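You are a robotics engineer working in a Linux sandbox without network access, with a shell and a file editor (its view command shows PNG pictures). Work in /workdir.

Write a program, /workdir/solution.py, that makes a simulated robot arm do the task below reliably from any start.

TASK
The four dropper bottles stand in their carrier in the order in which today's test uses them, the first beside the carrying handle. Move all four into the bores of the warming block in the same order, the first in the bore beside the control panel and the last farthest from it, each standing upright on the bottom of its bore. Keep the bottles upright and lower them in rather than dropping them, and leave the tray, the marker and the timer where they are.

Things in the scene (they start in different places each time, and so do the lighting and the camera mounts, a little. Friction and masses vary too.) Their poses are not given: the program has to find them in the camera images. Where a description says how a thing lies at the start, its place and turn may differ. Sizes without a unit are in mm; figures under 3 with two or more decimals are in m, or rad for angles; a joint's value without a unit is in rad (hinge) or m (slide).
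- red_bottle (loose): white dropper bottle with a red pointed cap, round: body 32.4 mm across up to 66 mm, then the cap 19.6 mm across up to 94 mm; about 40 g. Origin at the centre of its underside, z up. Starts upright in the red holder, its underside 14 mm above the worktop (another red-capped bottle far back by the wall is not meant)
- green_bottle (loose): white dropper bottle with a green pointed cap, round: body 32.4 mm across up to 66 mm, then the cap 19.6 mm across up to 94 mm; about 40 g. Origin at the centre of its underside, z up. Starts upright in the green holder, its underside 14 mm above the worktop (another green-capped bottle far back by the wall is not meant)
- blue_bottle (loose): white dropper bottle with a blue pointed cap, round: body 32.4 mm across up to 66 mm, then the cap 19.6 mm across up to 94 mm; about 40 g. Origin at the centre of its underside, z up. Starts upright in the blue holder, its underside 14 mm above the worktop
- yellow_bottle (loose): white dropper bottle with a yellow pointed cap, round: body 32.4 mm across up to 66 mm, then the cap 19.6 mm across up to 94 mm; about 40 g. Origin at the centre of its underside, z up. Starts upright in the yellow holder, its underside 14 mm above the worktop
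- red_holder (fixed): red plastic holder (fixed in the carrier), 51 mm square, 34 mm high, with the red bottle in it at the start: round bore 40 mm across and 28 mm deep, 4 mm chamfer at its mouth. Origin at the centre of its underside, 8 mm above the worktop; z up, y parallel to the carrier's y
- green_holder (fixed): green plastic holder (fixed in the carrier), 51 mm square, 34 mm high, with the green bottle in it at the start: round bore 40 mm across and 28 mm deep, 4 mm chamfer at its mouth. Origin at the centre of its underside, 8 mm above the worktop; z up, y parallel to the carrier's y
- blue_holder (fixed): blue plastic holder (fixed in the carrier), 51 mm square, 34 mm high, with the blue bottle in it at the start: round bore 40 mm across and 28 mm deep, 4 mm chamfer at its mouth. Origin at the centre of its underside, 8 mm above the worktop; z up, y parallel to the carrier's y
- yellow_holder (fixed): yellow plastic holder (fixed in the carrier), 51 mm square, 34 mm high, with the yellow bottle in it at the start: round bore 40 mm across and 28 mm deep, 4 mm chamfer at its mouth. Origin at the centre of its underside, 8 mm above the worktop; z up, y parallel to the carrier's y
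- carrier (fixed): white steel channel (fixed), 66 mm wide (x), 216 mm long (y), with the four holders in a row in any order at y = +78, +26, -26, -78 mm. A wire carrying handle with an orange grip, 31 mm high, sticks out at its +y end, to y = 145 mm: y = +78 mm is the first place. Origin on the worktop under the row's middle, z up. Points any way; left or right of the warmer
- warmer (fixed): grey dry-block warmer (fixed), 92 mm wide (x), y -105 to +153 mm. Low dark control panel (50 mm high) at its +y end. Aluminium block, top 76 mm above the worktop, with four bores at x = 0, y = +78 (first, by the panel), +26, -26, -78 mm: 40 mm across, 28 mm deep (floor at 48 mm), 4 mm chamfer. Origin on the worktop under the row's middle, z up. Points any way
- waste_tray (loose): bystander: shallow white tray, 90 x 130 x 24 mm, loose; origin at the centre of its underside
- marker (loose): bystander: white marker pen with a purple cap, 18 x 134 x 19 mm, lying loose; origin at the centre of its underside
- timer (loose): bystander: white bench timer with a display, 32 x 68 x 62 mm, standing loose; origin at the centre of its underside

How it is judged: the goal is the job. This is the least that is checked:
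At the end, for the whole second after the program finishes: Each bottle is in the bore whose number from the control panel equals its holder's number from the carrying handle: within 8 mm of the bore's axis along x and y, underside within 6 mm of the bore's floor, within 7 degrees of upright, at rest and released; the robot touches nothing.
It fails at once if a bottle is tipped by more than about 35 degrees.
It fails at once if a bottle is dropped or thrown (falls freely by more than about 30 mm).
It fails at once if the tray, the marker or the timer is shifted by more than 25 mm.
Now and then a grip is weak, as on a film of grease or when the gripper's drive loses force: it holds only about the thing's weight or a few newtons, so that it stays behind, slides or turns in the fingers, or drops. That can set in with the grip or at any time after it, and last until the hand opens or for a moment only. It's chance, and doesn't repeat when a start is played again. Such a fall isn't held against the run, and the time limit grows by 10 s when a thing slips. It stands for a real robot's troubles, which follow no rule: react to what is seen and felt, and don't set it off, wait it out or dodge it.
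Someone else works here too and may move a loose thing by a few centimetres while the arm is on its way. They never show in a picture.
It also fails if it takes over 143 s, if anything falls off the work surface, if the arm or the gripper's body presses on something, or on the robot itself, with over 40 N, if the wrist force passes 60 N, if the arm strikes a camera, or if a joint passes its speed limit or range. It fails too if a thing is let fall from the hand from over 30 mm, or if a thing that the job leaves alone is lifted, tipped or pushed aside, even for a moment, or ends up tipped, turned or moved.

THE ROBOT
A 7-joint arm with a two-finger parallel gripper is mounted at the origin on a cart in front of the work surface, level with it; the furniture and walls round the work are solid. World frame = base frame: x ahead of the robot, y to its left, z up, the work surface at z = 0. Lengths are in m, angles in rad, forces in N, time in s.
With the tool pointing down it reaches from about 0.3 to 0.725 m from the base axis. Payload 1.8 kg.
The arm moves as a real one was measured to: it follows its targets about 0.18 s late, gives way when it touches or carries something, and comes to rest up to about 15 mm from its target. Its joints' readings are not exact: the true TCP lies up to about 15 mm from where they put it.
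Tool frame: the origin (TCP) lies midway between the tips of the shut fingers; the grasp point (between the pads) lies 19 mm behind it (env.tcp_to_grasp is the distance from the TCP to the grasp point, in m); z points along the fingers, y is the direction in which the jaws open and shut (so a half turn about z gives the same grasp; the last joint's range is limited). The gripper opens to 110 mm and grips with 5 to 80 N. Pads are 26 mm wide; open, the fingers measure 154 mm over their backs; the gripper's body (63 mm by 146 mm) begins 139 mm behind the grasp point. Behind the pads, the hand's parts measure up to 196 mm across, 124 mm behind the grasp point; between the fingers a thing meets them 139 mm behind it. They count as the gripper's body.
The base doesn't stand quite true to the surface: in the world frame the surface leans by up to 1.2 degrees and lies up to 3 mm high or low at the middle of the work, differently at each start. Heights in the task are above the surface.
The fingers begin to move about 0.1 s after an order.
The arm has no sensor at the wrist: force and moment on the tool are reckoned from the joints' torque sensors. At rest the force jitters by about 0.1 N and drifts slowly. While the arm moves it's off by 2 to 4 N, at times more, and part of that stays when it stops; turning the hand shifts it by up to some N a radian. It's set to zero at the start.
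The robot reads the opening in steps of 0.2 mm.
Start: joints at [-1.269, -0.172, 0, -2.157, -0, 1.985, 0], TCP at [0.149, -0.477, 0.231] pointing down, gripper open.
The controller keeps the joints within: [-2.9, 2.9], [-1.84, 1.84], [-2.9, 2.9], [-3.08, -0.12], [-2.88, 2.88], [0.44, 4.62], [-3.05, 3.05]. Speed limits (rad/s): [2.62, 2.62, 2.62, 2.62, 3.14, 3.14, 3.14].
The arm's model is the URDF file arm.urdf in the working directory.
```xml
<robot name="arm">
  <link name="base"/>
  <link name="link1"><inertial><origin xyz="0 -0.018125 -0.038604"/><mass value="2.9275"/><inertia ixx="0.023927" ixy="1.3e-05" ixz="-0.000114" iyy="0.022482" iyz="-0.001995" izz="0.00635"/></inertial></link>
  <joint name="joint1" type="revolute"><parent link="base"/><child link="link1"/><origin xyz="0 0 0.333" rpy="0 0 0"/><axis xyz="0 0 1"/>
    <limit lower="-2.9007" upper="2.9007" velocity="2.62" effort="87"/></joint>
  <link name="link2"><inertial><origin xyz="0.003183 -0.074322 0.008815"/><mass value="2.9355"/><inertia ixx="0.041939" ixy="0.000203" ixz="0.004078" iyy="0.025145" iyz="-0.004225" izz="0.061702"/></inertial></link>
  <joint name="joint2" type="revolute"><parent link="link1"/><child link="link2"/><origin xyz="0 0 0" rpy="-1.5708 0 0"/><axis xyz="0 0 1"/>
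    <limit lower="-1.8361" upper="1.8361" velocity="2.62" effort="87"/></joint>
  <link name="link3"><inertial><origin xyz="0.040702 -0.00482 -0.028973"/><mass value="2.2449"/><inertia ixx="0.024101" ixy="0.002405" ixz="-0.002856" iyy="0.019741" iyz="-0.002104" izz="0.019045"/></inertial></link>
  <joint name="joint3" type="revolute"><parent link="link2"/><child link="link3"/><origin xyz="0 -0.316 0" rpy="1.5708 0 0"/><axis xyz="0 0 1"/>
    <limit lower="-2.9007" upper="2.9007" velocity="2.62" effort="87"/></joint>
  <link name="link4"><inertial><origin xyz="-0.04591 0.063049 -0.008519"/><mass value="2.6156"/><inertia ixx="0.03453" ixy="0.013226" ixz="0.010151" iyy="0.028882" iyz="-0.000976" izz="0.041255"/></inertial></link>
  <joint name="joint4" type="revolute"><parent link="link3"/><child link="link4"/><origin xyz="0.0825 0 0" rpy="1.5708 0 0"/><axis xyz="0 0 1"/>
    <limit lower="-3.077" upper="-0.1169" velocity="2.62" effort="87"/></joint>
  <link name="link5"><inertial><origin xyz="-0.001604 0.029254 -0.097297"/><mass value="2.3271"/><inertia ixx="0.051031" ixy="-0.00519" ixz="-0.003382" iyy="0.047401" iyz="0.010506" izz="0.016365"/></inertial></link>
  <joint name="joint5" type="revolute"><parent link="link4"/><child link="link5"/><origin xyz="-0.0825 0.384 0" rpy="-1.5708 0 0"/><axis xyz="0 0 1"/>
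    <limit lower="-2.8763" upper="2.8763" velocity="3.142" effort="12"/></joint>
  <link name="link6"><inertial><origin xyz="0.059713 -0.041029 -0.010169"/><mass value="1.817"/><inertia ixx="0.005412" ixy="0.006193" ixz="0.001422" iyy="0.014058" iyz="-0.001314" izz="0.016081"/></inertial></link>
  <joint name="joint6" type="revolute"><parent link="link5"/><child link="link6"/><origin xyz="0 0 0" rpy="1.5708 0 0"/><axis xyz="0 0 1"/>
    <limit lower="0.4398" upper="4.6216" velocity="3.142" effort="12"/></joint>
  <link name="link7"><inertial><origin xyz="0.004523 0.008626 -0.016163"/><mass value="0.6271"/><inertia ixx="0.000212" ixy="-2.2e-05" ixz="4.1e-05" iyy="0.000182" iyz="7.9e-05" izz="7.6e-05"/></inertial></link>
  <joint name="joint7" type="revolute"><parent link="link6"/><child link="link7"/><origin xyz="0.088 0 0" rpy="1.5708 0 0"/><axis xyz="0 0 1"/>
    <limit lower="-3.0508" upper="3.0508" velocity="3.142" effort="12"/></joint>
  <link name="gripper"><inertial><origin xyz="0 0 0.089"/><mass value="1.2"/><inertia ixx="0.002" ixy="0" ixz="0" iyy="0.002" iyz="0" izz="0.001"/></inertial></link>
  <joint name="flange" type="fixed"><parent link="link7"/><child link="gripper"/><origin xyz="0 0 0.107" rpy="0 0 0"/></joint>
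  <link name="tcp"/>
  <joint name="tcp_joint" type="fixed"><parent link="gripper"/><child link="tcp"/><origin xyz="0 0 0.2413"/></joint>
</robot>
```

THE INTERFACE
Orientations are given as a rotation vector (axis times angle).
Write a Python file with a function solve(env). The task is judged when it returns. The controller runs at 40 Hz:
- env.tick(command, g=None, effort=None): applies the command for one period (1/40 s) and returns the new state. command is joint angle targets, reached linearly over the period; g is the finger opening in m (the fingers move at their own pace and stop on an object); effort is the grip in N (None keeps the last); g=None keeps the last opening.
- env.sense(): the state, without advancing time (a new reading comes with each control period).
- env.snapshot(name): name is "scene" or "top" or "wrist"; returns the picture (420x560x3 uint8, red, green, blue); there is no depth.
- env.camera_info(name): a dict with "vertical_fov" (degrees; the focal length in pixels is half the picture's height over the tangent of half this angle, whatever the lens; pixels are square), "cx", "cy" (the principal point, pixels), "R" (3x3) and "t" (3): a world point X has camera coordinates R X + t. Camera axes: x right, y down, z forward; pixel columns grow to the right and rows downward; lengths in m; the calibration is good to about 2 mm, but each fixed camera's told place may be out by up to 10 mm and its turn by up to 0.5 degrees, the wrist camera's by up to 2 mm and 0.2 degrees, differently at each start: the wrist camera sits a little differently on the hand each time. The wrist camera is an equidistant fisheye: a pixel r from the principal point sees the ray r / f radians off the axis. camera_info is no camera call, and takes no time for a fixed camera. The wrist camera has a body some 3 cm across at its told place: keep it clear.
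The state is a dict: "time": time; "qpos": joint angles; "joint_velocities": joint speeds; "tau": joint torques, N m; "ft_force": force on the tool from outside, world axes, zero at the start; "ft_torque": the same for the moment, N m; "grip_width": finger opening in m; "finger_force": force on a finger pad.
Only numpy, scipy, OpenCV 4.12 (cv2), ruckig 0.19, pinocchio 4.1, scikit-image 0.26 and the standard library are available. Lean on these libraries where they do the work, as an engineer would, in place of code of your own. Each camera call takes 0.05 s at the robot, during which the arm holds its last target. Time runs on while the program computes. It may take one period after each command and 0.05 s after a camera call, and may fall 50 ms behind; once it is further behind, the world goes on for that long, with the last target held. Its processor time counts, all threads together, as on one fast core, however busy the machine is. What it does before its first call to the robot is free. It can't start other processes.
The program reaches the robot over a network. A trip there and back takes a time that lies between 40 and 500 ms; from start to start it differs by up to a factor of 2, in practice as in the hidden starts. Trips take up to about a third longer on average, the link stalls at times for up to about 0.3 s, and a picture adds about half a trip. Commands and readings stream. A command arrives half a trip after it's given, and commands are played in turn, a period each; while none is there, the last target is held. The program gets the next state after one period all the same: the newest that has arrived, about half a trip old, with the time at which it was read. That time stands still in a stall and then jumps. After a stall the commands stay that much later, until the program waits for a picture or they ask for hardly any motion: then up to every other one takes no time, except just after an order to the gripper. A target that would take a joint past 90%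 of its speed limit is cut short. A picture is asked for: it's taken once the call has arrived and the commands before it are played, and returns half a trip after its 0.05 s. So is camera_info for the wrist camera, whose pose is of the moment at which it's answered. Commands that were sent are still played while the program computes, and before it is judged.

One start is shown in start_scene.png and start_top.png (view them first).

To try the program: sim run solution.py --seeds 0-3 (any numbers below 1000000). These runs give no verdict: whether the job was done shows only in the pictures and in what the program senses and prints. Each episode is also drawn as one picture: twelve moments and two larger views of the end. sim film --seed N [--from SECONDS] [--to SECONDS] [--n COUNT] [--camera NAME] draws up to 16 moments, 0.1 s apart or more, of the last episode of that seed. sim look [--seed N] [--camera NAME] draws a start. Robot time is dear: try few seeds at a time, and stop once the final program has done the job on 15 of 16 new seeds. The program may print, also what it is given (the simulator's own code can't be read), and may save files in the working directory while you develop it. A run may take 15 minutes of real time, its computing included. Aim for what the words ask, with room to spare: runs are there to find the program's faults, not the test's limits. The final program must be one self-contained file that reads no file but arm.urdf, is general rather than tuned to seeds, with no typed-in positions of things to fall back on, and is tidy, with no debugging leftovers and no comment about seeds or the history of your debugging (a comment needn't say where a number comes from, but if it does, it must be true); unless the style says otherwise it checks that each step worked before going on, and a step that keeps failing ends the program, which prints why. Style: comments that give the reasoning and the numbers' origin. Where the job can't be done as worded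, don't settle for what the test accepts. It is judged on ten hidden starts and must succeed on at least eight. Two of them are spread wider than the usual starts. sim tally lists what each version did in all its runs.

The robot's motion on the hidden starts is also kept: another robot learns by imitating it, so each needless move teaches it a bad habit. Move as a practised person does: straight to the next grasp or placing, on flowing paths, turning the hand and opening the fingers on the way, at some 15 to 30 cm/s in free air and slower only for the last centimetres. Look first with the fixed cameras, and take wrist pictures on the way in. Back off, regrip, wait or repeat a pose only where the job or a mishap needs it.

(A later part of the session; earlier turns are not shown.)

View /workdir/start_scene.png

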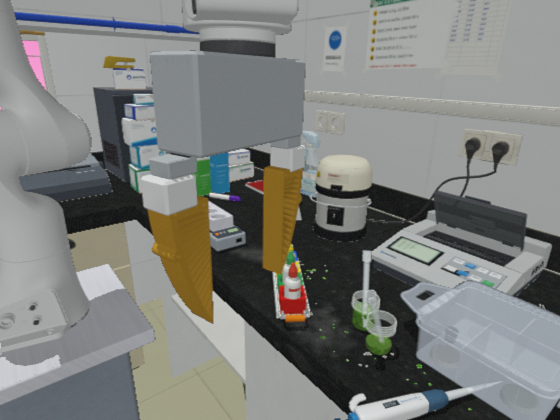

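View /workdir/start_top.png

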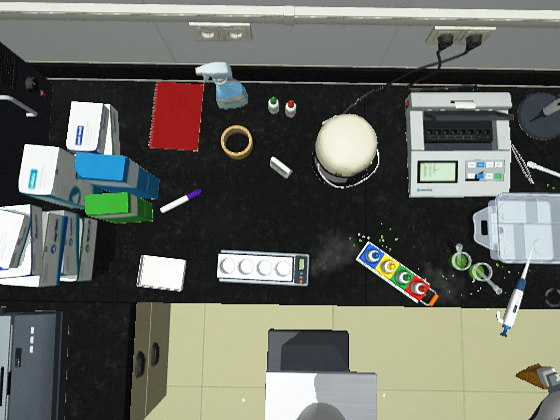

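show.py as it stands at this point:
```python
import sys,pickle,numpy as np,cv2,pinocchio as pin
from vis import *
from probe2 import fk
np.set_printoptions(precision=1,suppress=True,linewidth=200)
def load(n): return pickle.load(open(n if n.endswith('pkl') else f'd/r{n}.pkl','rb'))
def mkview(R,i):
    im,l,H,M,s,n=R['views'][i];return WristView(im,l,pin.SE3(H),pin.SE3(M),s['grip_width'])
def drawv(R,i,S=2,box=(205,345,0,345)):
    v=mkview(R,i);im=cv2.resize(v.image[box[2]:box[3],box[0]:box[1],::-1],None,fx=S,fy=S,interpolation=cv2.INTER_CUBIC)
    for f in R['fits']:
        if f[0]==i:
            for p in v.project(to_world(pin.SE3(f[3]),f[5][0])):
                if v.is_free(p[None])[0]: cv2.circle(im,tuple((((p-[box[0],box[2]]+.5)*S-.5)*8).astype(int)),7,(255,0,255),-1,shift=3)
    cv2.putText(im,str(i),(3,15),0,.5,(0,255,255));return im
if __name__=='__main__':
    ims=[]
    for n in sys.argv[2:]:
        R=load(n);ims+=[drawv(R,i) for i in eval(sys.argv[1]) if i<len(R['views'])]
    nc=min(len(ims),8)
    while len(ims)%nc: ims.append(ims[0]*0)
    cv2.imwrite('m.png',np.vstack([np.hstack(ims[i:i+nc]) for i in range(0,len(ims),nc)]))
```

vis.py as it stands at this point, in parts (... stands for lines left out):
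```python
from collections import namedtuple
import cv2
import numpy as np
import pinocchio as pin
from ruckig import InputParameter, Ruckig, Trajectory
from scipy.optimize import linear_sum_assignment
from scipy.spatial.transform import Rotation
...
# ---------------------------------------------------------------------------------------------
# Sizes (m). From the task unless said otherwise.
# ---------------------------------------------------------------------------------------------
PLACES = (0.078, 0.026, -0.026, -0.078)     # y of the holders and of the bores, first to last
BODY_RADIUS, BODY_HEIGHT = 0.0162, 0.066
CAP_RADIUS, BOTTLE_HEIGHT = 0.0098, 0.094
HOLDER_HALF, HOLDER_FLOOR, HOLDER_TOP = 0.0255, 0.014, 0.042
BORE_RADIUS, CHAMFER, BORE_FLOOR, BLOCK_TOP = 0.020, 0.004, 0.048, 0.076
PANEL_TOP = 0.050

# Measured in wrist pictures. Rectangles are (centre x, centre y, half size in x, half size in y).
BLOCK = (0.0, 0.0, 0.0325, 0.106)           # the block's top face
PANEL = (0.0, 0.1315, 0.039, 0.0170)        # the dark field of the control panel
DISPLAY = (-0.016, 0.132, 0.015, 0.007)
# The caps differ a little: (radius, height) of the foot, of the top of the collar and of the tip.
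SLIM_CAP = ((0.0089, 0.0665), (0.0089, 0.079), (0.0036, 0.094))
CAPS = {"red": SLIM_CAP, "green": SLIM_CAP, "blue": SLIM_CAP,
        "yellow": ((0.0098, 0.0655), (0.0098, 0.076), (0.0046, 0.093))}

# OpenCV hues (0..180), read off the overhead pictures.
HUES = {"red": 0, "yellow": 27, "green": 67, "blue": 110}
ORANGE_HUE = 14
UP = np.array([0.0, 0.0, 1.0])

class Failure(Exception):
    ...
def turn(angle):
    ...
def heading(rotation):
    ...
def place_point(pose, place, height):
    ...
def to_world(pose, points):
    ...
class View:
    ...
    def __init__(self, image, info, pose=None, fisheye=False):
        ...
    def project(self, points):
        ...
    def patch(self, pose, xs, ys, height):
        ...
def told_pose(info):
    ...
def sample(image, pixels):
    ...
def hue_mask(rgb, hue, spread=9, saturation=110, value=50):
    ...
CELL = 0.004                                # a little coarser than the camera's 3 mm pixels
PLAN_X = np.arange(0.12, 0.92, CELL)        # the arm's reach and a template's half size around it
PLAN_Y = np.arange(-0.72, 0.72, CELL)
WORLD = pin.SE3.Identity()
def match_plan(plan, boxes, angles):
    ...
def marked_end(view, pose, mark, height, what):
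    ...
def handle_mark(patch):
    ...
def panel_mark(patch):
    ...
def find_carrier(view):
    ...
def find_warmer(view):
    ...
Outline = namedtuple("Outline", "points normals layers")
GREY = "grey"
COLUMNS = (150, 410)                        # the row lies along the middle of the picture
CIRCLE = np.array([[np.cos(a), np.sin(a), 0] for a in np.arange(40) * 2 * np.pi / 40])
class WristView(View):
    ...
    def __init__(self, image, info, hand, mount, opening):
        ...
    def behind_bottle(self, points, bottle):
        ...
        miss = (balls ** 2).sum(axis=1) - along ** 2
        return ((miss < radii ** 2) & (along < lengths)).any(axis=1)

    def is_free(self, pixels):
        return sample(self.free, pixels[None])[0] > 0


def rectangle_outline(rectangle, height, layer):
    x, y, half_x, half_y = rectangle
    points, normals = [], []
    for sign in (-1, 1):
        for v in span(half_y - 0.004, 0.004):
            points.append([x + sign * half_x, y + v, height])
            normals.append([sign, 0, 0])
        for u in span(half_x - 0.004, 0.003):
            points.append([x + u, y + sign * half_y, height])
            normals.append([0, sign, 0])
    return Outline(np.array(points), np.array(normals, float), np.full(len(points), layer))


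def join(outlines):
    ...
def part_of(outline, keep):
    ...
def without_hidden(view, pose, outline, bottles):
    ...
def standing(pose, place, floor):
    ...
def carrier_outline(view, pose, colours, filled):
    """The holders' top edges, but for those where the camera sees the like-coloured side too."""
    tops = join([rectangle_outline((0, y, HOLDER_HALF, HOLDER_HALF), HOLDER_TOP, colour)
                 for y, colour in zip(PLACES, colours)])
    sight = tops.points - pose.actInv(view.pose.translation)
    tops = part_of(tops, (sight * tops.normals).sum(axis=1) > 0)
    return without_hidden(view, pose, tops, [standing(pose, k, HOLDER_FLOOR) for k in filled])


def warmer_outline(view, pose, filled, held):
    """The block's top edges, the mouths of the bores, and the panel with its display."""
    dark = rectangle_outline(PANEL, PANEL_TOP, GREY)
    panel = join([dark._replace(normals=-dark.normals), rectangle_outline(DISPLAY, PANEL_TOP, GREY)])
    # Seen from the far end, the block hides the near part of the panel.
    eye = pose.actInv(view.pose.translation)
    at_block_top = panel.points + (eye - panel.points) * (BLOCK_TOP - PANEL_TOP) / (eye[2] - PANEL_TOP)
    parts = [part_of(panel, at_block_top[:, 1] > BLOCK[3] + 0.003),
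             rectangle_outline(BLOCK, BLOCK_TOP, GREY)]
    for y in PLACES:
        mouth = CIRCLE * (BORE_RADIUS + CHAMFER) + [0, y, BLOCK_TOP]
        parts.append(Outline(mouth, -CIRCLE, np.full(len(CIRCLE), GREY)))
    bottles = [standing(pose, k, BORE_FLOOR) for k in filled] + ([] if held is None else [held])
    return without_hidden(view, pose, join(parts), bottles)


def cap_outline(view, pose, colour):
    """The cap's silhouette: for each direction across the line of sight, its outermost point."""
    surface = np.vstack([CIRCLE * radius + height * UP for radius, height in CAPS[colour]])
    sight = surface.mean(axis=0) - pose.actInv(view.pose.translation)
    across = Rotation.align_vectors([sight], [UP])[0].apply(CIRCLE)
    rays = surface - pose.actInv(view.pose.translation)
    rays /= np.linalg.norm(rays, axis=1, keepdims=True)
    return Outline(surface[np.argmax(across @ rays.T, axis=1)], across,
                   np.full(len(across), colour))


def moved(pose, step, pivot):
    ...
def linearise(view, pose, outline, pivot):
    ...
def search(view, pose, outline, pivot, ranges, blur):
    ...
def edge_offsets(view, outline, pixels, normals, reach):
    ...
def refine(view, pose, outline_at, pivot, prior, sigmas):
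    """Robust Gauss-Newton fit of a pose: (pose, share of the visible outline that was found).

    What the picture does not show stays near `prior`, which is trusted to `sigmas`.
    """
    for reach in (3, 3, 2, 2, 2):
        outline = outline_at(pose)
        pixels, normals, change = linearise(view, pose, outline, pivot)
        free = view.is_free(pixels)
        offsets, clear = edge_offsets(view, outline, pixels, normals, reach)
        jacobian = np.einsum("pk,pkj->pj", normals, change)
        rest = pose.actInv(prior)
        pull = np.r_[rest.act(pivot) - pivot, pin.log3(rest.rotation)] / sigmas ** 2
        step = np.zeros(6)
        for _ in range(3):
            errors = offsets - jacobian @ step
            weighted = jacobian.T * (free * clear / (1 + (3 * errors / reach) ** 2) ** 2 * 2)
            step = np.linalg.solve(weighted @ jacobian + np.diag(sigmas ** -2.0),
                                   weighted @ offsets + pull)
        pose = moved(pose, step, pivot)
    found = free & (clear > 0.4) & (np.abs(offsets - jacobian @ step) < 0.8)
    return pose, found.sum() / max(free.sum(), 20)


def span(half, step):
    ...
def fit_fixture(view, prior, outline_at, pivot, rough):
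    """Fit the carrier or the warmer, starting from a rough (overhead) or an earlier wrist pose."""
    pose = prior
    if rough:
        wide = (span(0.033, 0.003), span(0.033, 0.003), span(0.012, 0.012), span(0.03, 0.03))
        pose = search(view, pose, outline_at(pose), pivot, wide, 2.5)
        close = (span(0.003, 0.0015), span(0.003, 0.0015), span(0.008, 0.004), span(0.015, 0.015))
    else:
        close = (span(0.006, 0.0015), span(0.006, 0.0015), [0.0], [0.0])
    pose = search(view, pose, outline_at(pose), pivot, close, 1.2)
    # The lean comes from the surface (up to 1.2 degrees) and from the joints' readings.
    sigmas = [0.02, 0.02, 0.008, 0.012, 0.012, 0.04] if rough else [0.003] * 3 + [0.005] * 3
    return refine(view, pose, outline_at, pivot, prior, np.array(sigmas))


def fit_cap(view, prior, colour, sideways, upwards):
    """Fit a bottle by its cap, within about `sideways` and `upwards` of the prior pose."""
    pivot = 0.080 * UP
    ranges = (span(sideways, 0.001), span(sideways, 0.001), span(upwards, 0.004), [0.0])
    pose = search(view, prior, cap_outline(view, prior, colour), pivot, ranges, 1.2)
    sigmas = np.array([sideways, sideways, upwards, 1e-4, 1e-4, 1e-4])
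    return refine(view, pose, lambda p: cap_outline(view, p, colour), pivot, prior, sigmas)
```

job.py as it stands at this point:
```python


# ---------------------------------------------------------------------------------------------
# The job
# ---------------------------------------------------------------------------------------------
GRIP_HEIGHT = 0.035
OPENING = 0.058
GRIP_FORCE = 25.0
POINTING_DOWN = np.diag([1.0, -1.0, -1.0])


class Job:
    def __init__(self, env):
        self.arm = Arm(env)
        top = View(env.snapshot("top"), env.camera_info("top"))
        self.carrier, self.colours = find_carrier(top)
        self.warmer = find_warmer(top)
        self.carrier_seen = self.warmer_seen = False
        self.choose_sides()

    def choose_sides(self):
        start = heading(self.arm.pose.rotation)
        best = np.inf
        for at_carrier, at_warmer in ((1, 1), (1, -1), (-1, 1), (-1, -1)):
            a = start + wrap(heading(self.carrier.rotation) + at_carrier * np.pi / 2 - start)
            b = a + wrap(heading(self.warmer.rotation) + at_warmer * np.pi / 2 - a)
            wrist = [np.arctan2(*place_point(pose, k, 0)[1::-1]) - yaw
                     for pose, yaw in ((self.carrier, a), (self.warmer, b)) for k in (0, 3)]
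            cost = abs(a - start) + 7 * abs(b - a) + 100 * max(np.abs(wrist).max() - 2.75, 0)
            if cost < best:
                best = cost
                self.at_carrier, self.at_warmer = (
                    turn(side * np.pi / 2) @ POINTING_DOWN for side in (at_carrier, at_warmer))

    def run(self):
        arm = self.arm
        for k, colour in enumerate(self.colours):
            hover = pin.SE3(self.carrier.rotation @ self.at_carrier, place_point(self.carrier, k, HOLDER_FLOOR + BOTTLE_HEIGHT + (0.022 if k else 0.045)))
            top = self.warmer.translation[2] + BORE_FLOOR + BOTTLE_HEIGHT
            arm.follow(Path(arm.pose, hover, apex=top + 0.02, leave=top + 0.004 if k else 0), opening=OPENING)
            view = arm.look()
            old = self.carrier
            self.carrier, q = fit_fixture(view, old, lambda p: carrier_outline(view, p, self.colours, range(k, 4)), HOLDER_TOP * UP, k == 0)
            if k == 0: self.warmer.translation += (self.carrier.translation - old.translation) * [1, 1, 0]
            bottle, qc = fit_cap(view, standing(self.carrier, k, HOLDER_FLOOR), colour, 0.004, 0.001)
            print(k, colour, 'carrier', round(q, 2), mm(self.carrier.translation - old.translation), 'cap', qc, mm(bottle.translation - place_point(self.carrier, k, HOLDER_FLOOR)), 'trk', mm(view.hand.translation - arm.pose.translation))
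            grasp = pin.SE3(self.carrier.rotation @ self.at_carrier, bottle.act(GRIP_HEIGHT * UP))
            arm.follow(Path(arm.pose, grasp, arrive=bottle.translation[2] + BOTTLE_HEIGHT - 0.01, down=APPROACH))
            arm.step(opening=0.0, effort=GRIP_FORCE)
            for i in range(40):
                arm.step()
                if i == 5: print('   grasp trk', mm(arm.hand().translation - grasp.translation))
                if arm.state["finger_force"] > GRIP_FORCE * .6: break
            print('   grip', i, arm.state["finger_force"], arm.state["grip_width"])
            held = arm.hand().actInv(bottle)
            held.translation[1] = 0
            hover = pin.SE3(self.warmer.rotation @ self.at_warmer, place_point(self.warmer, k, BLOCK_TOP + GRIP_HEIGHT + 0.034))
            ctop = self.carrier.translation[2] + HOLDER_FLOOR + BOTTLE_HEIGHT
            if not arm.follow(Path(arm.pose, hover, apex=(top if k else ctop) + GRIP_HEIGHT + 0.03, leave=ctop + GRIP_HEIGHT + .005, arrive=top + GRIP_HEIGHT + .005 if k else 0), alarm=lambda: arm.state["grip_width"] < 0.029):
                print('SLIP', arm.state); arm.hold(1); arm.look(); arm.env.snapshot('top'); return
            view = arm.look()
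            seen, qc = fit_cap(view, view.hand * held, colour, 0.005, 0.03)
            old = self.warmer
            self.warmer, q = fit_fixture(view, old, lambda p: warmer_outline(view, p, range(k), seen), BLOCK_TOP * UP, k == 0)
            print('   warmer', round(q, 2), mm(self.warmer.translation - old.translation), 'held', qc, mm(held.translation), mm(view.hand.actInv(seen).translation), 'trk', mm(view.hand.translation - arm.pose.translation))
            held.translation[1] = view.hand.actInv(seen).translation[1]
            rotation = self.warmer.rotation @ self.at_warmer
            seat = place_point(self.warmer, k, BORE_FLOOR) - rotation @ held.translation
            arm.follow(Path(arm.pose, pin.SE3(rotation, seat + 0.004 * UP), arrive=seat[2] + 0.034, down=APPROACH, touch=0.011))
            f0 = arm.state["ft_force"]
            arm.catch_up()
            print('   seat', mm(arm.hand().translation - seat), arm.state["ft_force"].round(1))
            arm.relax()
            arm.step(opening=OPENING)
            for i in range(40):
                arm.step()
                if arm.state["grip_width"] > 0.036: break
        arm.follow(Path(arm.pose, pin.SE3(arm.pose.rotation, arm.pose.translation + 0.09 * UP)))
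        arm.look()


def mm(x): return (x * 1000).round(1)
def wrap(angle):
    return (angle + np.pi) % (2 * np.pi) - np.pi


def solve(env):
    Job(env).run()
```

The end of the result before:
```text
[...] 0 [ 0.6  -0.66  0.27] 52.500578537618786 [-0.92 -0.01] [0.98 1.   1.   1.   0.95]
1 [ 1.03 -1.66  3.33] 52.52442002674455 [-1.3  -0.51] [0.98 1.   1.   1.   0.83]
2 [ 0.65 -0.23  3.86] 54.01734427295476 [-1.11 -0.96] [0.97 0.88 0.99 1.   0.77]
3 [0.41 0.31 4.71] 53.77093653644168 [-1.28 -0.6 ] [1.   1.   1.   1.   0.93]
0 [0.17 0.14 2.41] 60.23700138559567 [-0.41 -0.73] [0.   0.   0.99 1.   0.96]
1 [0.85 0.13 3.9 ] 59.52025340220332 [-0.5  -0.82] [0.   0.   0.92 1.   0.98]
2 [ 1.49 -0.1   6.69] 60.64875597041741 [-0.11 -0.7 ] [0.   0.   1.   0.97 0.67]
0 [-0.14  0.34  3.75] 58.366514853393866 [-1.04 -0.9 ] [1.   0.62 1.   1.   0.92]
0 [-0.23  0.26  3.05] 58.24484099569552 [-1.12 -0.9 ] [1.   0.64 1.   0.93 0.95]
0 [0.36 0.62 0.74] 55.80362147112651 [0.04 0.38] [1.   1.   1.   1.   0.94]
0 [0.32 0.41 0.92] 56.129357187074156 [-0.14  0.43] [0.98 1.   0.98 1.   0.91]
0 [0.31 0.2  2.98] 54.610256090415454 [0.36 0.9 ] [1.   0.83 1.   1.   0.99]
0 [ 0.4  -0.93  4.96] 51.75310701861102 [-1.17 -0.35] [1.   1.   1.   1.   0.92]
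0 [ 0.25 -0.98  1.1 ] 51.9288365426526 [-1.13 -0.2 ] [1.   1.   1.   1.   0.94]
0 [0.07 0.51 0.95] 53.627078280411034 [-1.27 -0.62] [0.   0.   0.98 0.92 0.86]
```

```bash
cd /workdir; python - <<'E'
s=open('vis.py').read()
a=s.index('# Measured in wrist');b=s.index('# The caps differ')
s=s[:a]+'''# Fitted to wrist pictures, with the bores' spacing as the scale. Level rectangles are given as
# (centre x, centre y, half size in x, half size in y, height).
BLOCK = (0.0, 0.0, 0.0320, 0.1044, BLOCK_TOP)
HOUSING = (0.0, 0.0244, 0.0455, 0.1283, 0.036)      # its outline against the worktop
PANEL = (0.0, 0.1298, 0.0400, 0.0178, 0.041)        # the dark field
DISPLAY = (-0.0160, 0.1313, 0.0149, 0.0068, 0.047)
MOUTH_RADIUS = 0.0237                               # outer edge of a bore's chamfer
'''+s[b:]
s=s.replace("def rectangle_outline(rectangle, height, layer):\n    x, y, half_x, half_y = rectangle","def rectangle_outline(rectangle, layer):\n    x, y, half_x, half_y, height = rectangle")
s=s.replace("HOLDER_HALF, HOLDER_HALF), HOLDER_TOP, colour)","HOLDER_HALF, HOLDER_HALF, HOLDER_TOP), colour)")
a=s.index('    """The block\'s top edges, the mouths');b=s.index('    bottles = [standing(pose, k, BORE')
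s=s[:a]+'''    """The block's top edges and the bores' mouths, and below them the housing and the panel."""
    dark = rectangle_outline(PANEL, GREY)
    low = join([dark._replace(normals=-dark.normals), rectangle_outline(DISPLAY, GREY),
                rectangle_outline(HOUSING, GREY)])
    # The block hides the low points whose line of sight passes through its top face.
    sight = pose.actInv(view.pose.translation) - low.points
    passing = low.points + sight * (BLOCK_TOP - low.points[:, 2:]) / sight[:, 2:]
    beside = (np.abs(passing[:, :2]) > np.add(BLOCK[2:4], 0.003)).any(axis=1)
    parts = [part_of(low, beside), rectangle_outline(BLOCK, GREY)]
    for y in PLACES:
        mouth = CIRCLE * MOUTH_RADIUS + [0, y, BLOCK_TOP]
        parts.append(Outline(mouth, -CIRCLE, np.full(len(CIRCLE), GREY)))
'''+s[b:]
s=s.replace("BORE_RADIUS, CHAMFER, BORE_FLOOR, BLOCK_TOP = 0.020, 0.004, 0.048, 0.076","BORE_FLOOR, BLOCK_TOP = 0.048, 0.076")
open('vis.py','w').write(s)
E
cat > cal2.py <<'E'
from show import *
import glob,vis
np.set_printoptions(precision=2)
for cols in (['red'],['green'],['blue'],['red','green','blue'],['yellow']):
  V=[]
  for n in sorted(glob.glob('d/r*.pkl')):
    R=load(n)
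    for f in R['fits']:
        if f[1] in cols: V.append([mkview(R,f[0]),pin.SE3(f[2]),pin.SE3(f[2]),f[1],f[0]%2,pin.SE3(f[3])])
  for v in V:
      d=v[5].translation-v[1].translation;ray=v[1].act(.08*UP)-v[0].pose.translation;v[1]=pin.SE3(v[1].rotation,v[1].translation+d-ray*d[2]/ray[2])
  x0=np.array(SLIM_CAP if cols[0]!='yellow' else CAPS['yellow']).ravel();x=x0.copy();N=6;piv=.08*UP
  def model(x,v,P,c):
      vis.CAPS[c]=x.reshape(3,2);return cap_outline(v,P,c)
  for it in range(10):
    A=np.zeros((N+3*len(V),)*2);b=np.zeros(len(A));st=[]
    for i,(v,P,P0,c,h,_) in enumerate(V):
        o=model(x,v,P,c);px,n,ch=linearise(v,P,o,piv);off,cl=edge_offsets(v,o,px,n,2);ok=v.is_free(px)
        Jd=np.stack([((v.project(to_world(P,model(x+1e-7*e,v,P,c).points))-px)*n).sum(1)/1e-7 for e in np.eye(N)],1);Jd[abs(Jd).max(1)>5000]=0
        J=np.zeros((len(px),len(A)));J[:,:N]=Jd;s=slice(N+3*i,N+3*i+3);J[:,s]=np.einsum('pk,pkj->pj',n,ch)[:,:3]
        w=ok*cl/(1+(off/.7)**2)**2*2;A+=J.T*w@J;b+=J.T*w@off
        pr=np.array([.0015,.0015,.001])**-2.;A[s,s]+=np.diag(pr);b[s]+=pr*P.actInv(P0).translation
        st.append((ok&(cl>.4)&(abs(off)<.8)).sum()/ok.sum())
    A[:N,:N]+=np.eye(N)/.003**2;b[:N]+=(x0-x)/.003**2
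    d=np.linalg.solve(A,b);x+=d[:N]
    for i,v in enumerate(V): v[1]=moved(v[1],np.r_[d[N+3*i:N+3*i+3],0,0,0],piv)
  print(cols,x*1e3,np.array(st))
  if cols[0]=='yellow' or len(cols)>1:
    for v in V: print('  ',v[4],v[0].hand.rotation.T@(v[1].translation-v[2].translation)*1e3)
E
python cal2.py; python - <<'E'
from show import *
R=load('219496364');R2=load('219490331')
cv2.imwrite('m.png',np.hstack([drawv(r,i,5,(235,300,190,290)) for r,i in [(R,0),(R,1),(R,4),(R,5),(R2,0),(R2,1)]]))
E
```

View /workdir/m.png

```text
['red'] [ 8.96 66.68  8.89 81.22  3.53 94.92] [0.75 1.   0.8  1.   0.78 0.97]
['green'] [ 9.29 66.4   8.77 80.76  3.54 93.64] [0.47 1.   0.8  0.97 0.8  1.  ]
['blue'] [ 9.2  66.27  8.76 80.47  3.26 94.37] [0.78 1.   0.55 1.   0.8  1.  ]
['red', 'green', 'blue'] [ 9.17 66.95  8.75 81.36  3.4  94.72] [0.45 1.   0.75 1.   0.75 1.   0.6  1.   0.8  1.   0.78 1.   0.72 1.   0.8  1.   0.8  1.  ]
   0 [-1.87 -0.37 -0.32]
   1 [ 2.8  -2.02  0.13]
   0 [-0.1   0.21  0.19]
   1 [ 0.02 -2.12 -0.28]
   0 [-0.06  0.44  0.18]
   1 [ 0.35 -2.01 -0.1 ]
   0 [-0.69  0.72  0.02]
   1 [1.8  0.01 1.14]
   0 [0.27 0.5  0.31]
   1 [-0.38 -0.13  0.21]
   0 [0.98 0.84 0.17]
   1 [-0.49 -0.04 -0.16]
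   0 [0.2  0.74 0.11]
   1 [-1.1  -0.08 -1.42]
   0 [-0.04  0.6  -0.09]
   1 [-0.79 -0.1  -0.68]
   0 [0.04 0.76 0.08]
   1 [-0.85 -0.05  0.09]
['yellow'] [ 9.77 67.37  9.39 76.86  4.16 92.75] [0.8  1.   0.78 1.   0.8  1.  ]
   0 [-0.72  0.21  0.12]
   1 [ 1.09 -2.05  0.21]
   0 [-0.87  0.67 -0.08]
   1 [-0.28 -0.17 -0.15]
   0 [-0.83  0.77 -0.12]
   1 [-0.04 -0.1  -0.27]
```

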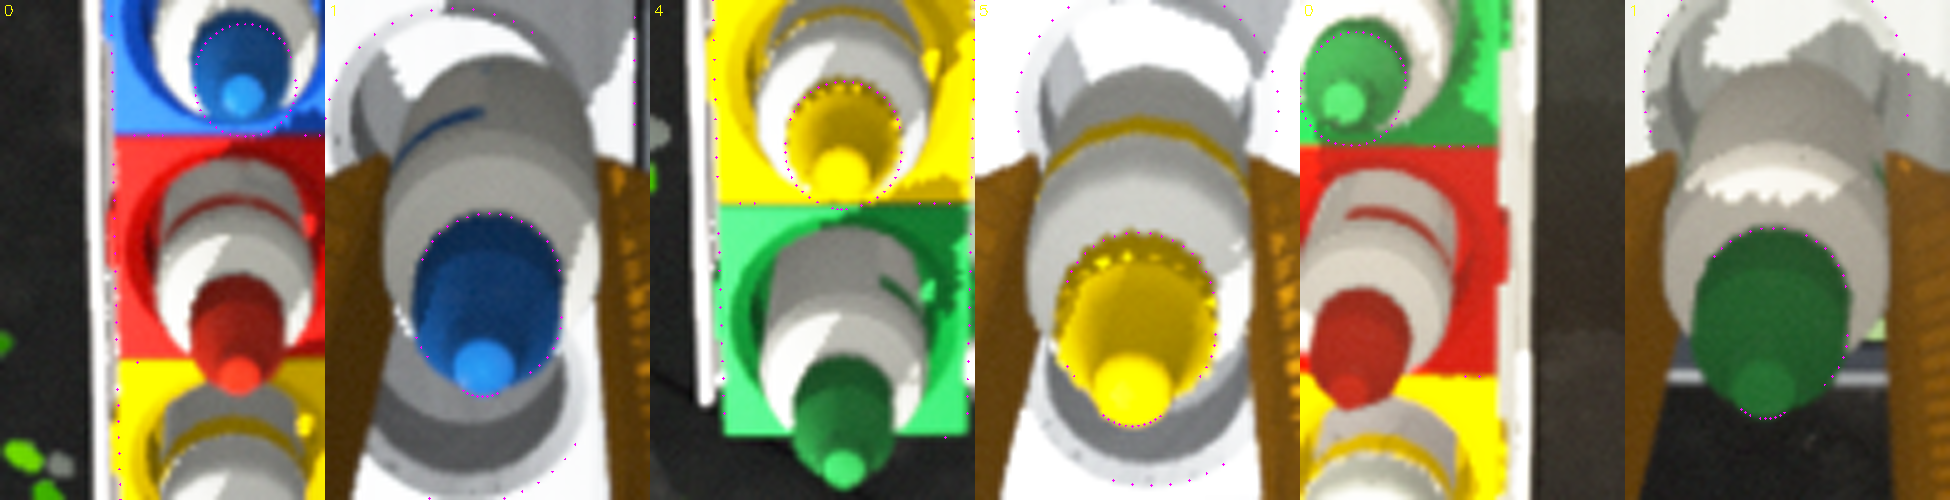

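```bash
cd /workdir; python - <<'E'
s=open('vis.py').read()
s=s.replace("((0.0089, 0.0665), (0.0089, 0.079), (0.0036, 0.094))","((0.0092, 0.0668), (0.0088, 0.0811), (0.0034, 0.0945))")
s=s.replace("((0.0098, 0.0655), (0.0098, 0.076), (0.0046, 0.093))","((0.0098, 0.0674), (0.0094, 0.0769), (0.0042, 0.0928))")
s=s.replace("def cap_outline(view, pose, colour):","def cap_outline(view, pose, colour, in_holder=False):")
s=s.replace('''    return Outline(surface[np.argmax(across @ rays.T, axis=1)], across,
                   np.full(len(across), colour))
''','''    outline = Outline(surface[np.argmax(across @ rays.T, axis=1)], across,
                      np.full(len(across), colour))
    # In a holder the tip is seen against the same colour; the rest is against the white shoulder.
    return part_of(outline, across[:, 2] < 0.1) if in_holder else outline
''')
s=s.replace("sideways, upwards):","sideways, upwards, in_holder=False):").replace("cap_outline(view, prior, colour)","cap_outline(view, prior, colour, in_holder)").replace("cap_outline(view, p, colour)","cap_outline(view, p, colour, in_holder)")
s=s.replace("close = (span(0.006, 0.0015), span(0.006, 0.0015), [0.0], [0.0])","close = (span(0.0045, 0.0015), span(0.0045, 0.0015), [0.0], [0.0])")
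open('vis.py','w').write(s)
s=open('job.py').read()
s=s.replace("colour, 0.004, 0.001)","colour, 0.004, 0.001, True)").replace("< 0.029)","< 0.027)").replace("* [1, 1, 0]\n","\n")
open('job.py','w').write(s)
E
cat vis.py arm.py job.py rec.py > dev.py; sim run dev.py --seeds 3-10
```

```text
seed 3: ran (37.72 s, 0.18 s of it while the program computed)
  peaks (forces smoothed over 0.04 s; joint_speed as a share of its limit): {'wrist_N': 5.23, 'joint_speed': 0.32}
  printed:
    0 red carrier 0.7 [11.9  6.7  5.4] cap 0.9583333333333334 [-1.8 -0.4 -0. ] trk [ 0.3 -1.3  0. ]
       grasp trk [-0.3 -1.7  0. ]
       grip 11 24.82499266974628 0.030084000000000003
       warmer 0.93 [ -2.4 -10.1  -4.9] held 1.0 [-1.4  0.  35. ] [-2.1 -0.8 36.1] trk [-0.   0.3 -0.6]
       seat [-0.2  0.  -4. ] [-1.  -0.8  0.1]
    1 yellow carrier 0.71 [ 0.3 -1.1  0.1] cap 1.0 [-2.  -0.1  0. ] trk [ 0.1 -1.3 -0. ]
       grasp trk [-0.5 -1.4 -0. ]
       grip 11 24.973809872899437 0.029212000000000002
       warmer 0.94 [ 0.1  1.  -0.6] held 1.0 [-1.  0. 35.] [-1.5 -0.9 38.1] trk [-0.2 -0.  -1.2]
       seat [ 0.5 -0.3 -1.6] [-1.3  0.7  1.6]
    2 green carrier 0.78 [-0.5 -0.2 -2.2] cap 0.9583333333333334 [-1.4 -0.6  0. ] trk [-0.1 -1.1  0.1]
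       grasp trk [-0.9 -0.6  0. ]
       grip 11 28.51681432381156 0.02943
       warmer 0.87 [0.4 0.9 0.8] held 0.9444444444444444 [-0.  0. 35.] [-0.4 -0.1 33.4] trk [-0.1 -0.2 -1.3]
       seat [ 1.1 -0.7 -0.4] [-1.7 -2.   2.6]
    3 blue carrier 0.71 [-0.3 -0.7 -0.4] cap 1.0 [-1.5 -0.3  0. ] trk [-0.2 -1.   0.2]
       grasp trk [-0.8 -1.   0.1]
       grip 12 24.956206749702687 0.029212000000000002
       warmer 0.95 [0.5 0.9 0.8] held 1.0 [-0.5  0.  35.1] [-0.4 -0.1 32. ] trk [ 0.  -0.4 -1.7]
       seat [ 1.1 -1.  -1.5] [-1.  -1.3  1.6]
    d/r219739132.pkl
seed 4: ran (37.42 s, 0.16 s of it while the program computed)
  peaks (forces smoothed over 0.04 s; joint_speed as a share of its limit): {'wrist_N': 9.92, 'joint_speed': 0.24}
  printed:
    0 yellow carrier 0.81 [15.9 -9.8 10.6] cap 1.0 [-0.6  1.1 -0. ] trk [ 0.8 -0.1 -0. ]
       grasp trk [-0.5 -0.1 -1.5]
       grip 19 24.99895386499702 0.029866
       warmer 0.91 [ 1.2  6.8 -2.7] held 0.9696969696969697 [-0.6  0.  33.7] [-0.1 -0.7 33.1] trk [ 0.  -0.7 -0.6]
       seat [ 1.2 -1.   1. ] [ 2.4 -2.   5.3]
    1 blue carrier 0.76 [ 0.1  1.  -1.6] cap 0.9583333333333334 [-0.2  0.3 -0.1] trk [-0.3 -0.2 -0.4]
       grasp trk [-0.4  0.  -0.1]
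       grip 12 25.00672163965646 0.029866
       warmer 0.89 [-0.3  1.1  0.2] held 1.0 [ 0.3  0.  34.8] [ 0.2 -0.8 33.7] trk [ 0.4 -1.4 -1.1]
       seat [ 0.7 -0.4 -0.1] [4.2 0.5 5.1]
    2 green carrier 0.67 [0.8 0.6 1.8] cap 0.4583333333333333 [-1.1  3.4  0.1] trk [-0.2 -0.2 -0.6]
       grasp trk [-0.2  0.  -0.6]
       grip 12 24.999538198462687 0.029866
       warmer 0.93 [-0.1  1.1  0.3] held 1.0 [ 0.2  0.  34.4] [ 2.7 -0.9 36. ] trk [ 0.3 -1.3 -1.2]
       seat [ 0.4 -0.8  1.7] [ 2.8 -1.3  9.1]
    3 red carrier 0.76 [0.4 1.2 1. ] cap 0.9583333333333334 [-0.1 -0.  -0.1] trk [-0.2 -0.5 -0.5]
       grasp trk [-0.2 -0.6 -0.7]
       grip 13 24.999316857188205 0.029866
       warmer 1.0 [ 0.1  1.1 -0. ] held 1.0 [-0.4  0.  34.3] [-1.6 -0.9 37.5] trk [ 0.6 -1.6 -1.6]
       seat [ 2.  -1.3  2.8] [ 2.  -1.5  8.1]
    d/r219730878.pkl
seed 5: ran (34.53 s, 0.26 s of it while the program computed)
  peaks (forces smoothed over 0.04 s; joint_speed as a share of its limit): {'wrist_N': 12.4, 'joint_speed': 0.29}
  printed:
    0 blue carrier 0.66 [ 7.7 -2.6  2. ] cap 1.0 [-0.  -0.7 -0. ] trk [ 0.1 -0.7  1.2]
       grasp trk [ 0.1 -1.2  0.8]
       grip 12 24.99204431704325 0.030084000000000003
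       warmer 0.99 [ 3.2 -5.6 -2.2] held 1.0 [ 0.2  0.  35.7] [ 1.3 -0.  28.3] trk [-1.1  0.2 -1.1]
       seat [-0.6 -0.1 -4.7] [ 1.7 -1.1  1.8]
    1 yellow carrier 0.78 [1.7 0.7 4.8] cap 1.0 [-1.3 -0.9 -0. ] trk [ 0.8 -0.7  0.5]
       grasp trk [ 0.1 -0.6  0.4]
       grip 12 24.989135856740177 0.029866
       warmer 0.99 [0.4 1.1 0.8] held 1.0 [ 0.   0.  35.4] [ 0.4 -0.1 33.9] trk [-0.7 -0.4 -1.5]
       seat [ 0.6 -0.7  0.5] [-0.6 -0.   6.3]
    2 green carrier 0.71 [0.7 0.7 1.5] cap 0.5416666666666666 [-4.2 -1.8  0.1] trk [ 1.3 -0.6  0.2]
       grasp trk [ 0.5 -0.9  0.1]
       grip 12 24.984314999892376 0.029866
       warmer 0.93 [0.6 0.9 0.4] held 1.0 [-0.3  0.  35.1] [ 2.9 -0.2 40.4] trk [-0.8 -0.7 -2. ]
       seat [1.4 0.4 6.9] [-0.7 -0.6 11.1]
    3 red carrier 0.79 [-0.   0.7  1.8] cap 0.5416666666666666 [-3.4 -1.2  0.1] trk [ 1.3 -0.4 -0. ]
       grasp trk [ 0.6 -0.6 -0.1]
       grip 12 25.022431395482272 0.028994000000000002
    SLIP {'time': 31.7083, 'qpos': array([ 4.46561075e-01, -2.15115928e-02,  1.54593944e-03, -2.20347252e+00,
           -2.30610032e-03,  2.18410194e+00,  2.31207243e-01]), 'joint_velocities': array([-1.30841519e-02, -2.09034664e-01,  3.47043725e-04,  2.14666001e-01,
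           -1.44126825e-03, -4.33066783e-01,  1.10459181e-01]), 'tau': array([ -0.5090638 , -29.4799924 ,   0.79058471,  23.82653839,
             1.60242414,   2.84649678,   1.26853943]), 'ft_force': array([-0.60372942, -3.88495177,  1.27171528]), 'ft_torque': array([-1.26109107,  0.16722986,  0.7245524 ]), 'finger_force': 0.0, 'grip_width': 0.000436}
    d/r219751217.pkl
seed 6: ran (37.6 s, 0.17 s of it while the program computed)
  peaks (forces smoothed over 0.04 s; joint_speed as a share of its limit): {'wrist_N': 7.66, 'joint_speed': 0.26}
  printed:
    0 red carrier 0.67 [ 5.9 -5.5  8.8] cap 1.0 [ 0.1  0.3 -0.1] trk [ 0.4 -0.4  0.3]
       grasp trk [-0.4 -0.4  0.3]
       grip 11 29.992474067257717 0.029866
       warmer 0.95 [4.  5.  1.5] held 1.0 [ 0.6  0.  35.2] [ 1.3 -0.3 35.5] trk [ 0.6 -1.  -0.1]
       seat [ 1.2 -0.7 -1.2] [-6.1 -0.9  4.1]
    1 green carrier 0.71 [-0.5  0.1 -0.1] cap 1.0 [ 0.3  0.2 -0.1] trk [ 0.2  0.9 -0.2]
       grasp trk [0.5 0.8 4.3]
       grip 16 24.99825869461347 0.029866
       warmer 0.99 [-0.3  0.2  0.3] held 1.0 [-0.5  0.  35.4] [ 0.7 -0.2 38.1] trk [ 0.   0.5 -0.9]
       seat [1.7 1.3 2.4] [-6.7 -1.5  4.8]
    2 yellow carrier 0.78 [0.  0.4 3.3] cap 1.0 [-0.2 -0.6 -0. ] trk [0.7 0.4 0.2]
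       grasp trk [-0.2  0.3  0.1]
       grip 11 25.02864059584681 0.028994000000000002
       warmer 0.94 [-0.2  0.3  0.3] held 1.0 [-0.1  0.  35.1] [ 0.4 -0.2 37.9] trk [ 0.7 -0.8 -0.9]
       seat [2.7 0.1 2. ] [-6.7 -3.2  5.3]
    3 blue carrier 0.76 [-0.8 -0.5 -0.2] cap 0.9583333333333334 [ 0.2 -0.2 -0.1] trk [ 0.8  0.7 -0. ]
       grasp trk [0. 1. 0.]
       grip 11 25.190213971654885 0.028994000000000002
       warmer 1.0 [-0.1  0.6  0.3] held 1.0 [-0.7  0.  35. ] [-0.  -0.2 36.8] trk [ 0.5 -0.  -1.5]
       seat [ 2.   0.8 -0. ] [-8.1 -2.6  4. ]
    d/r219743182.pkl
seed 7: ran (37.02 s, 0.16 s of it while the program computed)
  peaks (forces smoothed over 0.04 s; joint_speed as a share of its limit): {'wrist_N': 7.26, 'joint_speed': 0.33}
  printed:
    0 green carrier 0.68 [ 4.6 -1.1  8.2] cap 1.0 [-0.9 -0.4  0.1] trk [ 0.4 -0.6  0.6]
       grasp trk [-0.1 -1.2  0.4]
       grip 11 24.982835243515638 0.029866
       warmer 0.98 [  0.5 -14.2  -6.4] held 1.0 [-0.1  0.  35.4] [ 0.4 -1.  31.4] trk [-0.3  0.6 -0.5]
       seat [ 1.4 -0.4 -0.1] [-5.1  1.3  5.2]
    1 yellow carrier 0.76 [-0.   0.9  0.5] cap 1.0 [-1.3 -0.5  0. ] trk [ 0.4 -0.7  0.1]
       grasp trk [ 0.1 -0.7  0.4]
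       grip 11 24.968757901224308 0.029866
       warmer 0.98 [ 0.2 -0.2 -0. ] held 1.0 [-0.2  0.  35.3] [ 0.3 -1.1 33.3] trk [ 0.3  1.  -1.2]
       seat [1.8 0.7 1. ] [-4.9  1.1  5.6]
    2 red carrier 0.73 [0.6 1.  0.7] cap 1.0 [-0.9 -0.9 -0.1] trk [ 1.4 -1.2 -0. ]
       grasp trk [ 0.3 -1.1 -0. ]
       grip 12 24.974710124879493 0.029866
       warmer 0.99 [ 0.2 -0.  -0.3] held 1.0 [-0.5  0.  35. ] [-1.3 -1.1 36.3] trk [-0.1  0.1 -0.8]
       seat [ 1.8 -0.1  2.4] [-5.1  1.7  5. ]
    3 blue carrier 0.78 [0.1 1.  1. ] cap 1.0 [-0.1 -0.7 -0. ] trk [ 1.1 -0.8 -0.3]
       grasp trk [ 0.3 -0.5 -0.3]
       grip 10 24.95228188839974 0.029866
       warmer 0.93 [ 0.1 -0.1  0.9] held 1.0 [-0.3  0.  34.7] [-0.7 -1.1 34.5] trk [-0.1  0.9 -0.9]
       seat [ 0.   1.3 -2.1] [-3.4  0.2  2.6]
    d/r219855572.pkl
seed 8: ran (37.26 s, 0.22 s of it while the program computed)
  peaks (forces smoothed over 0.04 s; joint_speed as a share of its limit): {'wrist_N': 7.98, 'joint_speed': 0.25}
  printed:
    0 red carrier 0.77 [ 6.8 -5.3  9.3] cap 0.96 [-0.2  0.9 -0.1] trk [ 1.  -0.1  0.3]
       grasp trk [ 0.1  0.7 -0. ]
       grip 12 24.970779715804383 0.029866
       warmer 0.92 [ 3.1  7.3 -3.2] held 1.0 [-0.2  0.  35. ] [-0.4 -1.6 38. ] trk [ 1.  -0.8 -0.5]
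       seat [2.6 0.  2.1] [5.2 2.5 5.9]
    1 green carrier 0.78 [-0.7 -0.4 -1.2] cap 1.0 [ 0.4  0.8 -0.1] trk [4.2 1.  2.1]
       grasp trk [0.1 0.8 0.3]
       grip 10 24.97064321913058 0.029866
       warmer 0.89 [ 0.   0.4 -0.1] held 1.0 [-0.3  0.  35.2] [ 0.4 -1.5 36.4] trk [ 0.5 -0.1 -1.3]
       seat [ 2.4 -0.3  1. ] [4.7 4.1 6.1]
    2 blue carrier 0.83 [ 0.5  0.8 -0.1] cap 0.96 [0.6 0.5 0. ] trk [0.5 0.3 0.5]
       grasp trk [0.1 0.9 4.7]
       grip 18 24.98196395506966 0.029866
       warmer 0.8 [-0.1 -0.   0.7] held 1.0 [-0.3  0.  35.3] [ 0.1 -1.4 35.4] trk [ 1.1 -0.9 -1.4]
       seat [ 2.6 -1.1  0.6] [3.9 3.2 7.7]
    3 yellow carrier 0.77 [0.8 0.1 0.3] cap 1.0 [-0.7  0.6  0. ] trk [0.5 1.1 0.7]
       grasp trk [-0.1  1.2  0.7]
       grip 10 24.980794853763655 0.029866
       warmer 0.89 [-0.1  0.1  0.4] held 0.96875 [-0.2  0.  35.7] [ 0.3 -1.4 36.3] trk [ 0.7 -0.4 -1.7]
       seat [ 2.8 -0.5  0.9] [3.8 4.7 8.9]
    d/r219864064.pkl
seed 9: ran (38.75 s, 0.2 s of it while the program computed)
  peaks (forces smoothed over 0.04 s; joint_speed as a share of its limit): {'wrist_N': 5.97, 'joint_speed': 0.36}
  printed:
    0 red carrier 0.67 [ 0.7 -5.   6.4] cap 1.0 [-1.4 -0.2 -0.1] trk [ 1.3 -0.5  0.1]
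       grasp trk [ 0.9 -1.2  0.1]
       grip 10 24.991261942632264 0.029866
       warmer 1.0 [ -4.1 -12.7   1.2] held 1.0 [-0.6  0.  35. ] [-0.3 -0.  33.8] trk [ 0.1  0.2 -0.8]
       seat [ 1.6 -0.   1.2] [-4.6  2.5  4.6]
    1 blue carrier 0.81 [-0.7  0.3  0.4] cap 0.5833333333333334 [-3.5 -0.2  0.1] trk [ 0.6 -0.5  1.3]
       grasp trk [ 0.6 -1.   1. ]
       grip 12 24.998251293436624 0.029866
       warmer 0.99 [0.5 0.3 0.1] held 1.0 [-0.1  0.  35.6] [ 2.8 -0.1 36.4] trk [-0.2  0.7 -1.1]
       seat [1.2 0.1 1.5] [-4.2  3.5  3.8]
    2 yellow carrier 0.82 [ 0.1 -1.5 -1.9] cap 1.0 [-1.1  0.1  0. ] trk [ 0.3 -0.2  0.6]
       grasp trk [-0.4  0.4  0.4]
       grip 9 30.02311526070116 0.029866
       warmer 1.0 [ 0.2  0.4 -0.4] held 1.0 [ 0.4  0.  35.4] [ 1.6  0.1 32.4] trk [-0.1  0.5 -0.7]
       seat [1.2 0.1 0.4] [-5.5  2.4  4.4]
    3 green carrier 0.75 [-0.3 -0.6 -0.8] cap 1.0 [-0.5  0.1 -0.1] trk [ 0.4 -0.9  0.7]
       grasp trk [-0.2 -0.7  0.7]
       grip 10 24.995788891101256 0.029866
       warmer 0.95 [ 0.4 -0.1  0.6] held 1.0 [ 0.4  0.  35.7] [ 0.6  0.  33.5] trk [-0.1  0.5 -1.1]
       seat [ 0.8  0.3 -0.4] [-4.9  2.9  2.8]
    d/r219860041.pkl
seed 10: ran (35.03 s, 0.17 s of it while the program computed)
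  peaks (forces smoothed over 0.04 s; joint_speed as a share of its limit): {'wrist_N': 5.71, 'joint_speed': 0.39}
  printed:
    0 yellow carrier 0.67 [  4.2 -10.4   4.8] cap 1.0 [-0.1  0.1  0.1] trk [-0.3  0.6  0.9]
       grasp trk [-1.8 -2.5  2.9]
       grip 18 24.999701141896367 0.029866
       warmer 1.0 [3.9 4.2 3.6] held 1.0 [ 0.1  0.  37.1] [-0.  -2.1 35.5] trk [-0.2 -0.5 -0.8]
       seat [ 1.1 -0.1 -0.6] [-2.  -2.8  6.8]
    1 green carrier 0.78 [ 0.2  0.7 -0.5] cap 1.0 [ 0.1 -0.3  0.1] trk [-0.1 -0.   0.6]
       grasp trk [-0.8 -0.3  0.6]
       grip 10 25.003594809095375 0.029866
       warmer 0.96 [ 0.3 -0.3 -0.3] held 1.0 [ 0.5  0.  35.6] [-0.1 -2.1 35.1] trk [ 0.1 -0.2 -1.1]
       seat [ 0.9 -0.3 -1.2] [ 0.7 -2.1  2.4]
    2 red carrier 0.81 [1.2 0.2 2.4] cap 1.0 [-0.2 -0.2 -0. ] trk [ 0.1 -0.2  0.3]
       grasp trk [-0.5 -0.4  0.3]
       grip 10 24.999785149411764 0.029866
       warmer 0.99 [-0.1 -0.2 -0.5] held 1.0 [ 0.2  0.  35.3] [-1.4 -2.1 37.6] trk [-0.2 -0.3 -0.9]
       seat [ 1.  -0.1  0.9] [ 0.2 -2.6  4.2]
    3 blue carrier 0.77 [0.2 0.8 0.5] cap 1.0 [-0.3 -0.4 -0.1] trk [-0.3 -0.   0. ]
       grasp trk [-0.4 -0.9  0.2]
       grip 15 24.99994099169271 0.029866
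       warmer 0.93 [-0.8 -0.5  0.5] held 1.0 [-0.2  0.  35.1] [-1.1 -2.1 36.3] trk [-0.5 -0.4 -0.4]
       seat [0.2 0.4 0.9] [ 0.6 -2.3  3.4]
    d/r219858721.pkl
seed 3 drawn, picture: /workdir/pics/film_18_3.png
seed 4 drawn, picture: /workdir/pics/film_18_4.png
seed 5 drawn, picture: /workdir/pics/film_18_5.png
seed 6 drawn, picture: /workdir/pics/film_18_6.png
seed 7 drawn, picture: /workdir/pics/film_18_7.png
seed 8 drawn, picture: /workdir/pics/film_18_8.png
seed 9 drawn, picture: /workdir/pics/film_18_9.png
seed 10 drawn, picture: /workdir/pics/film_18_10.png
8 run
```

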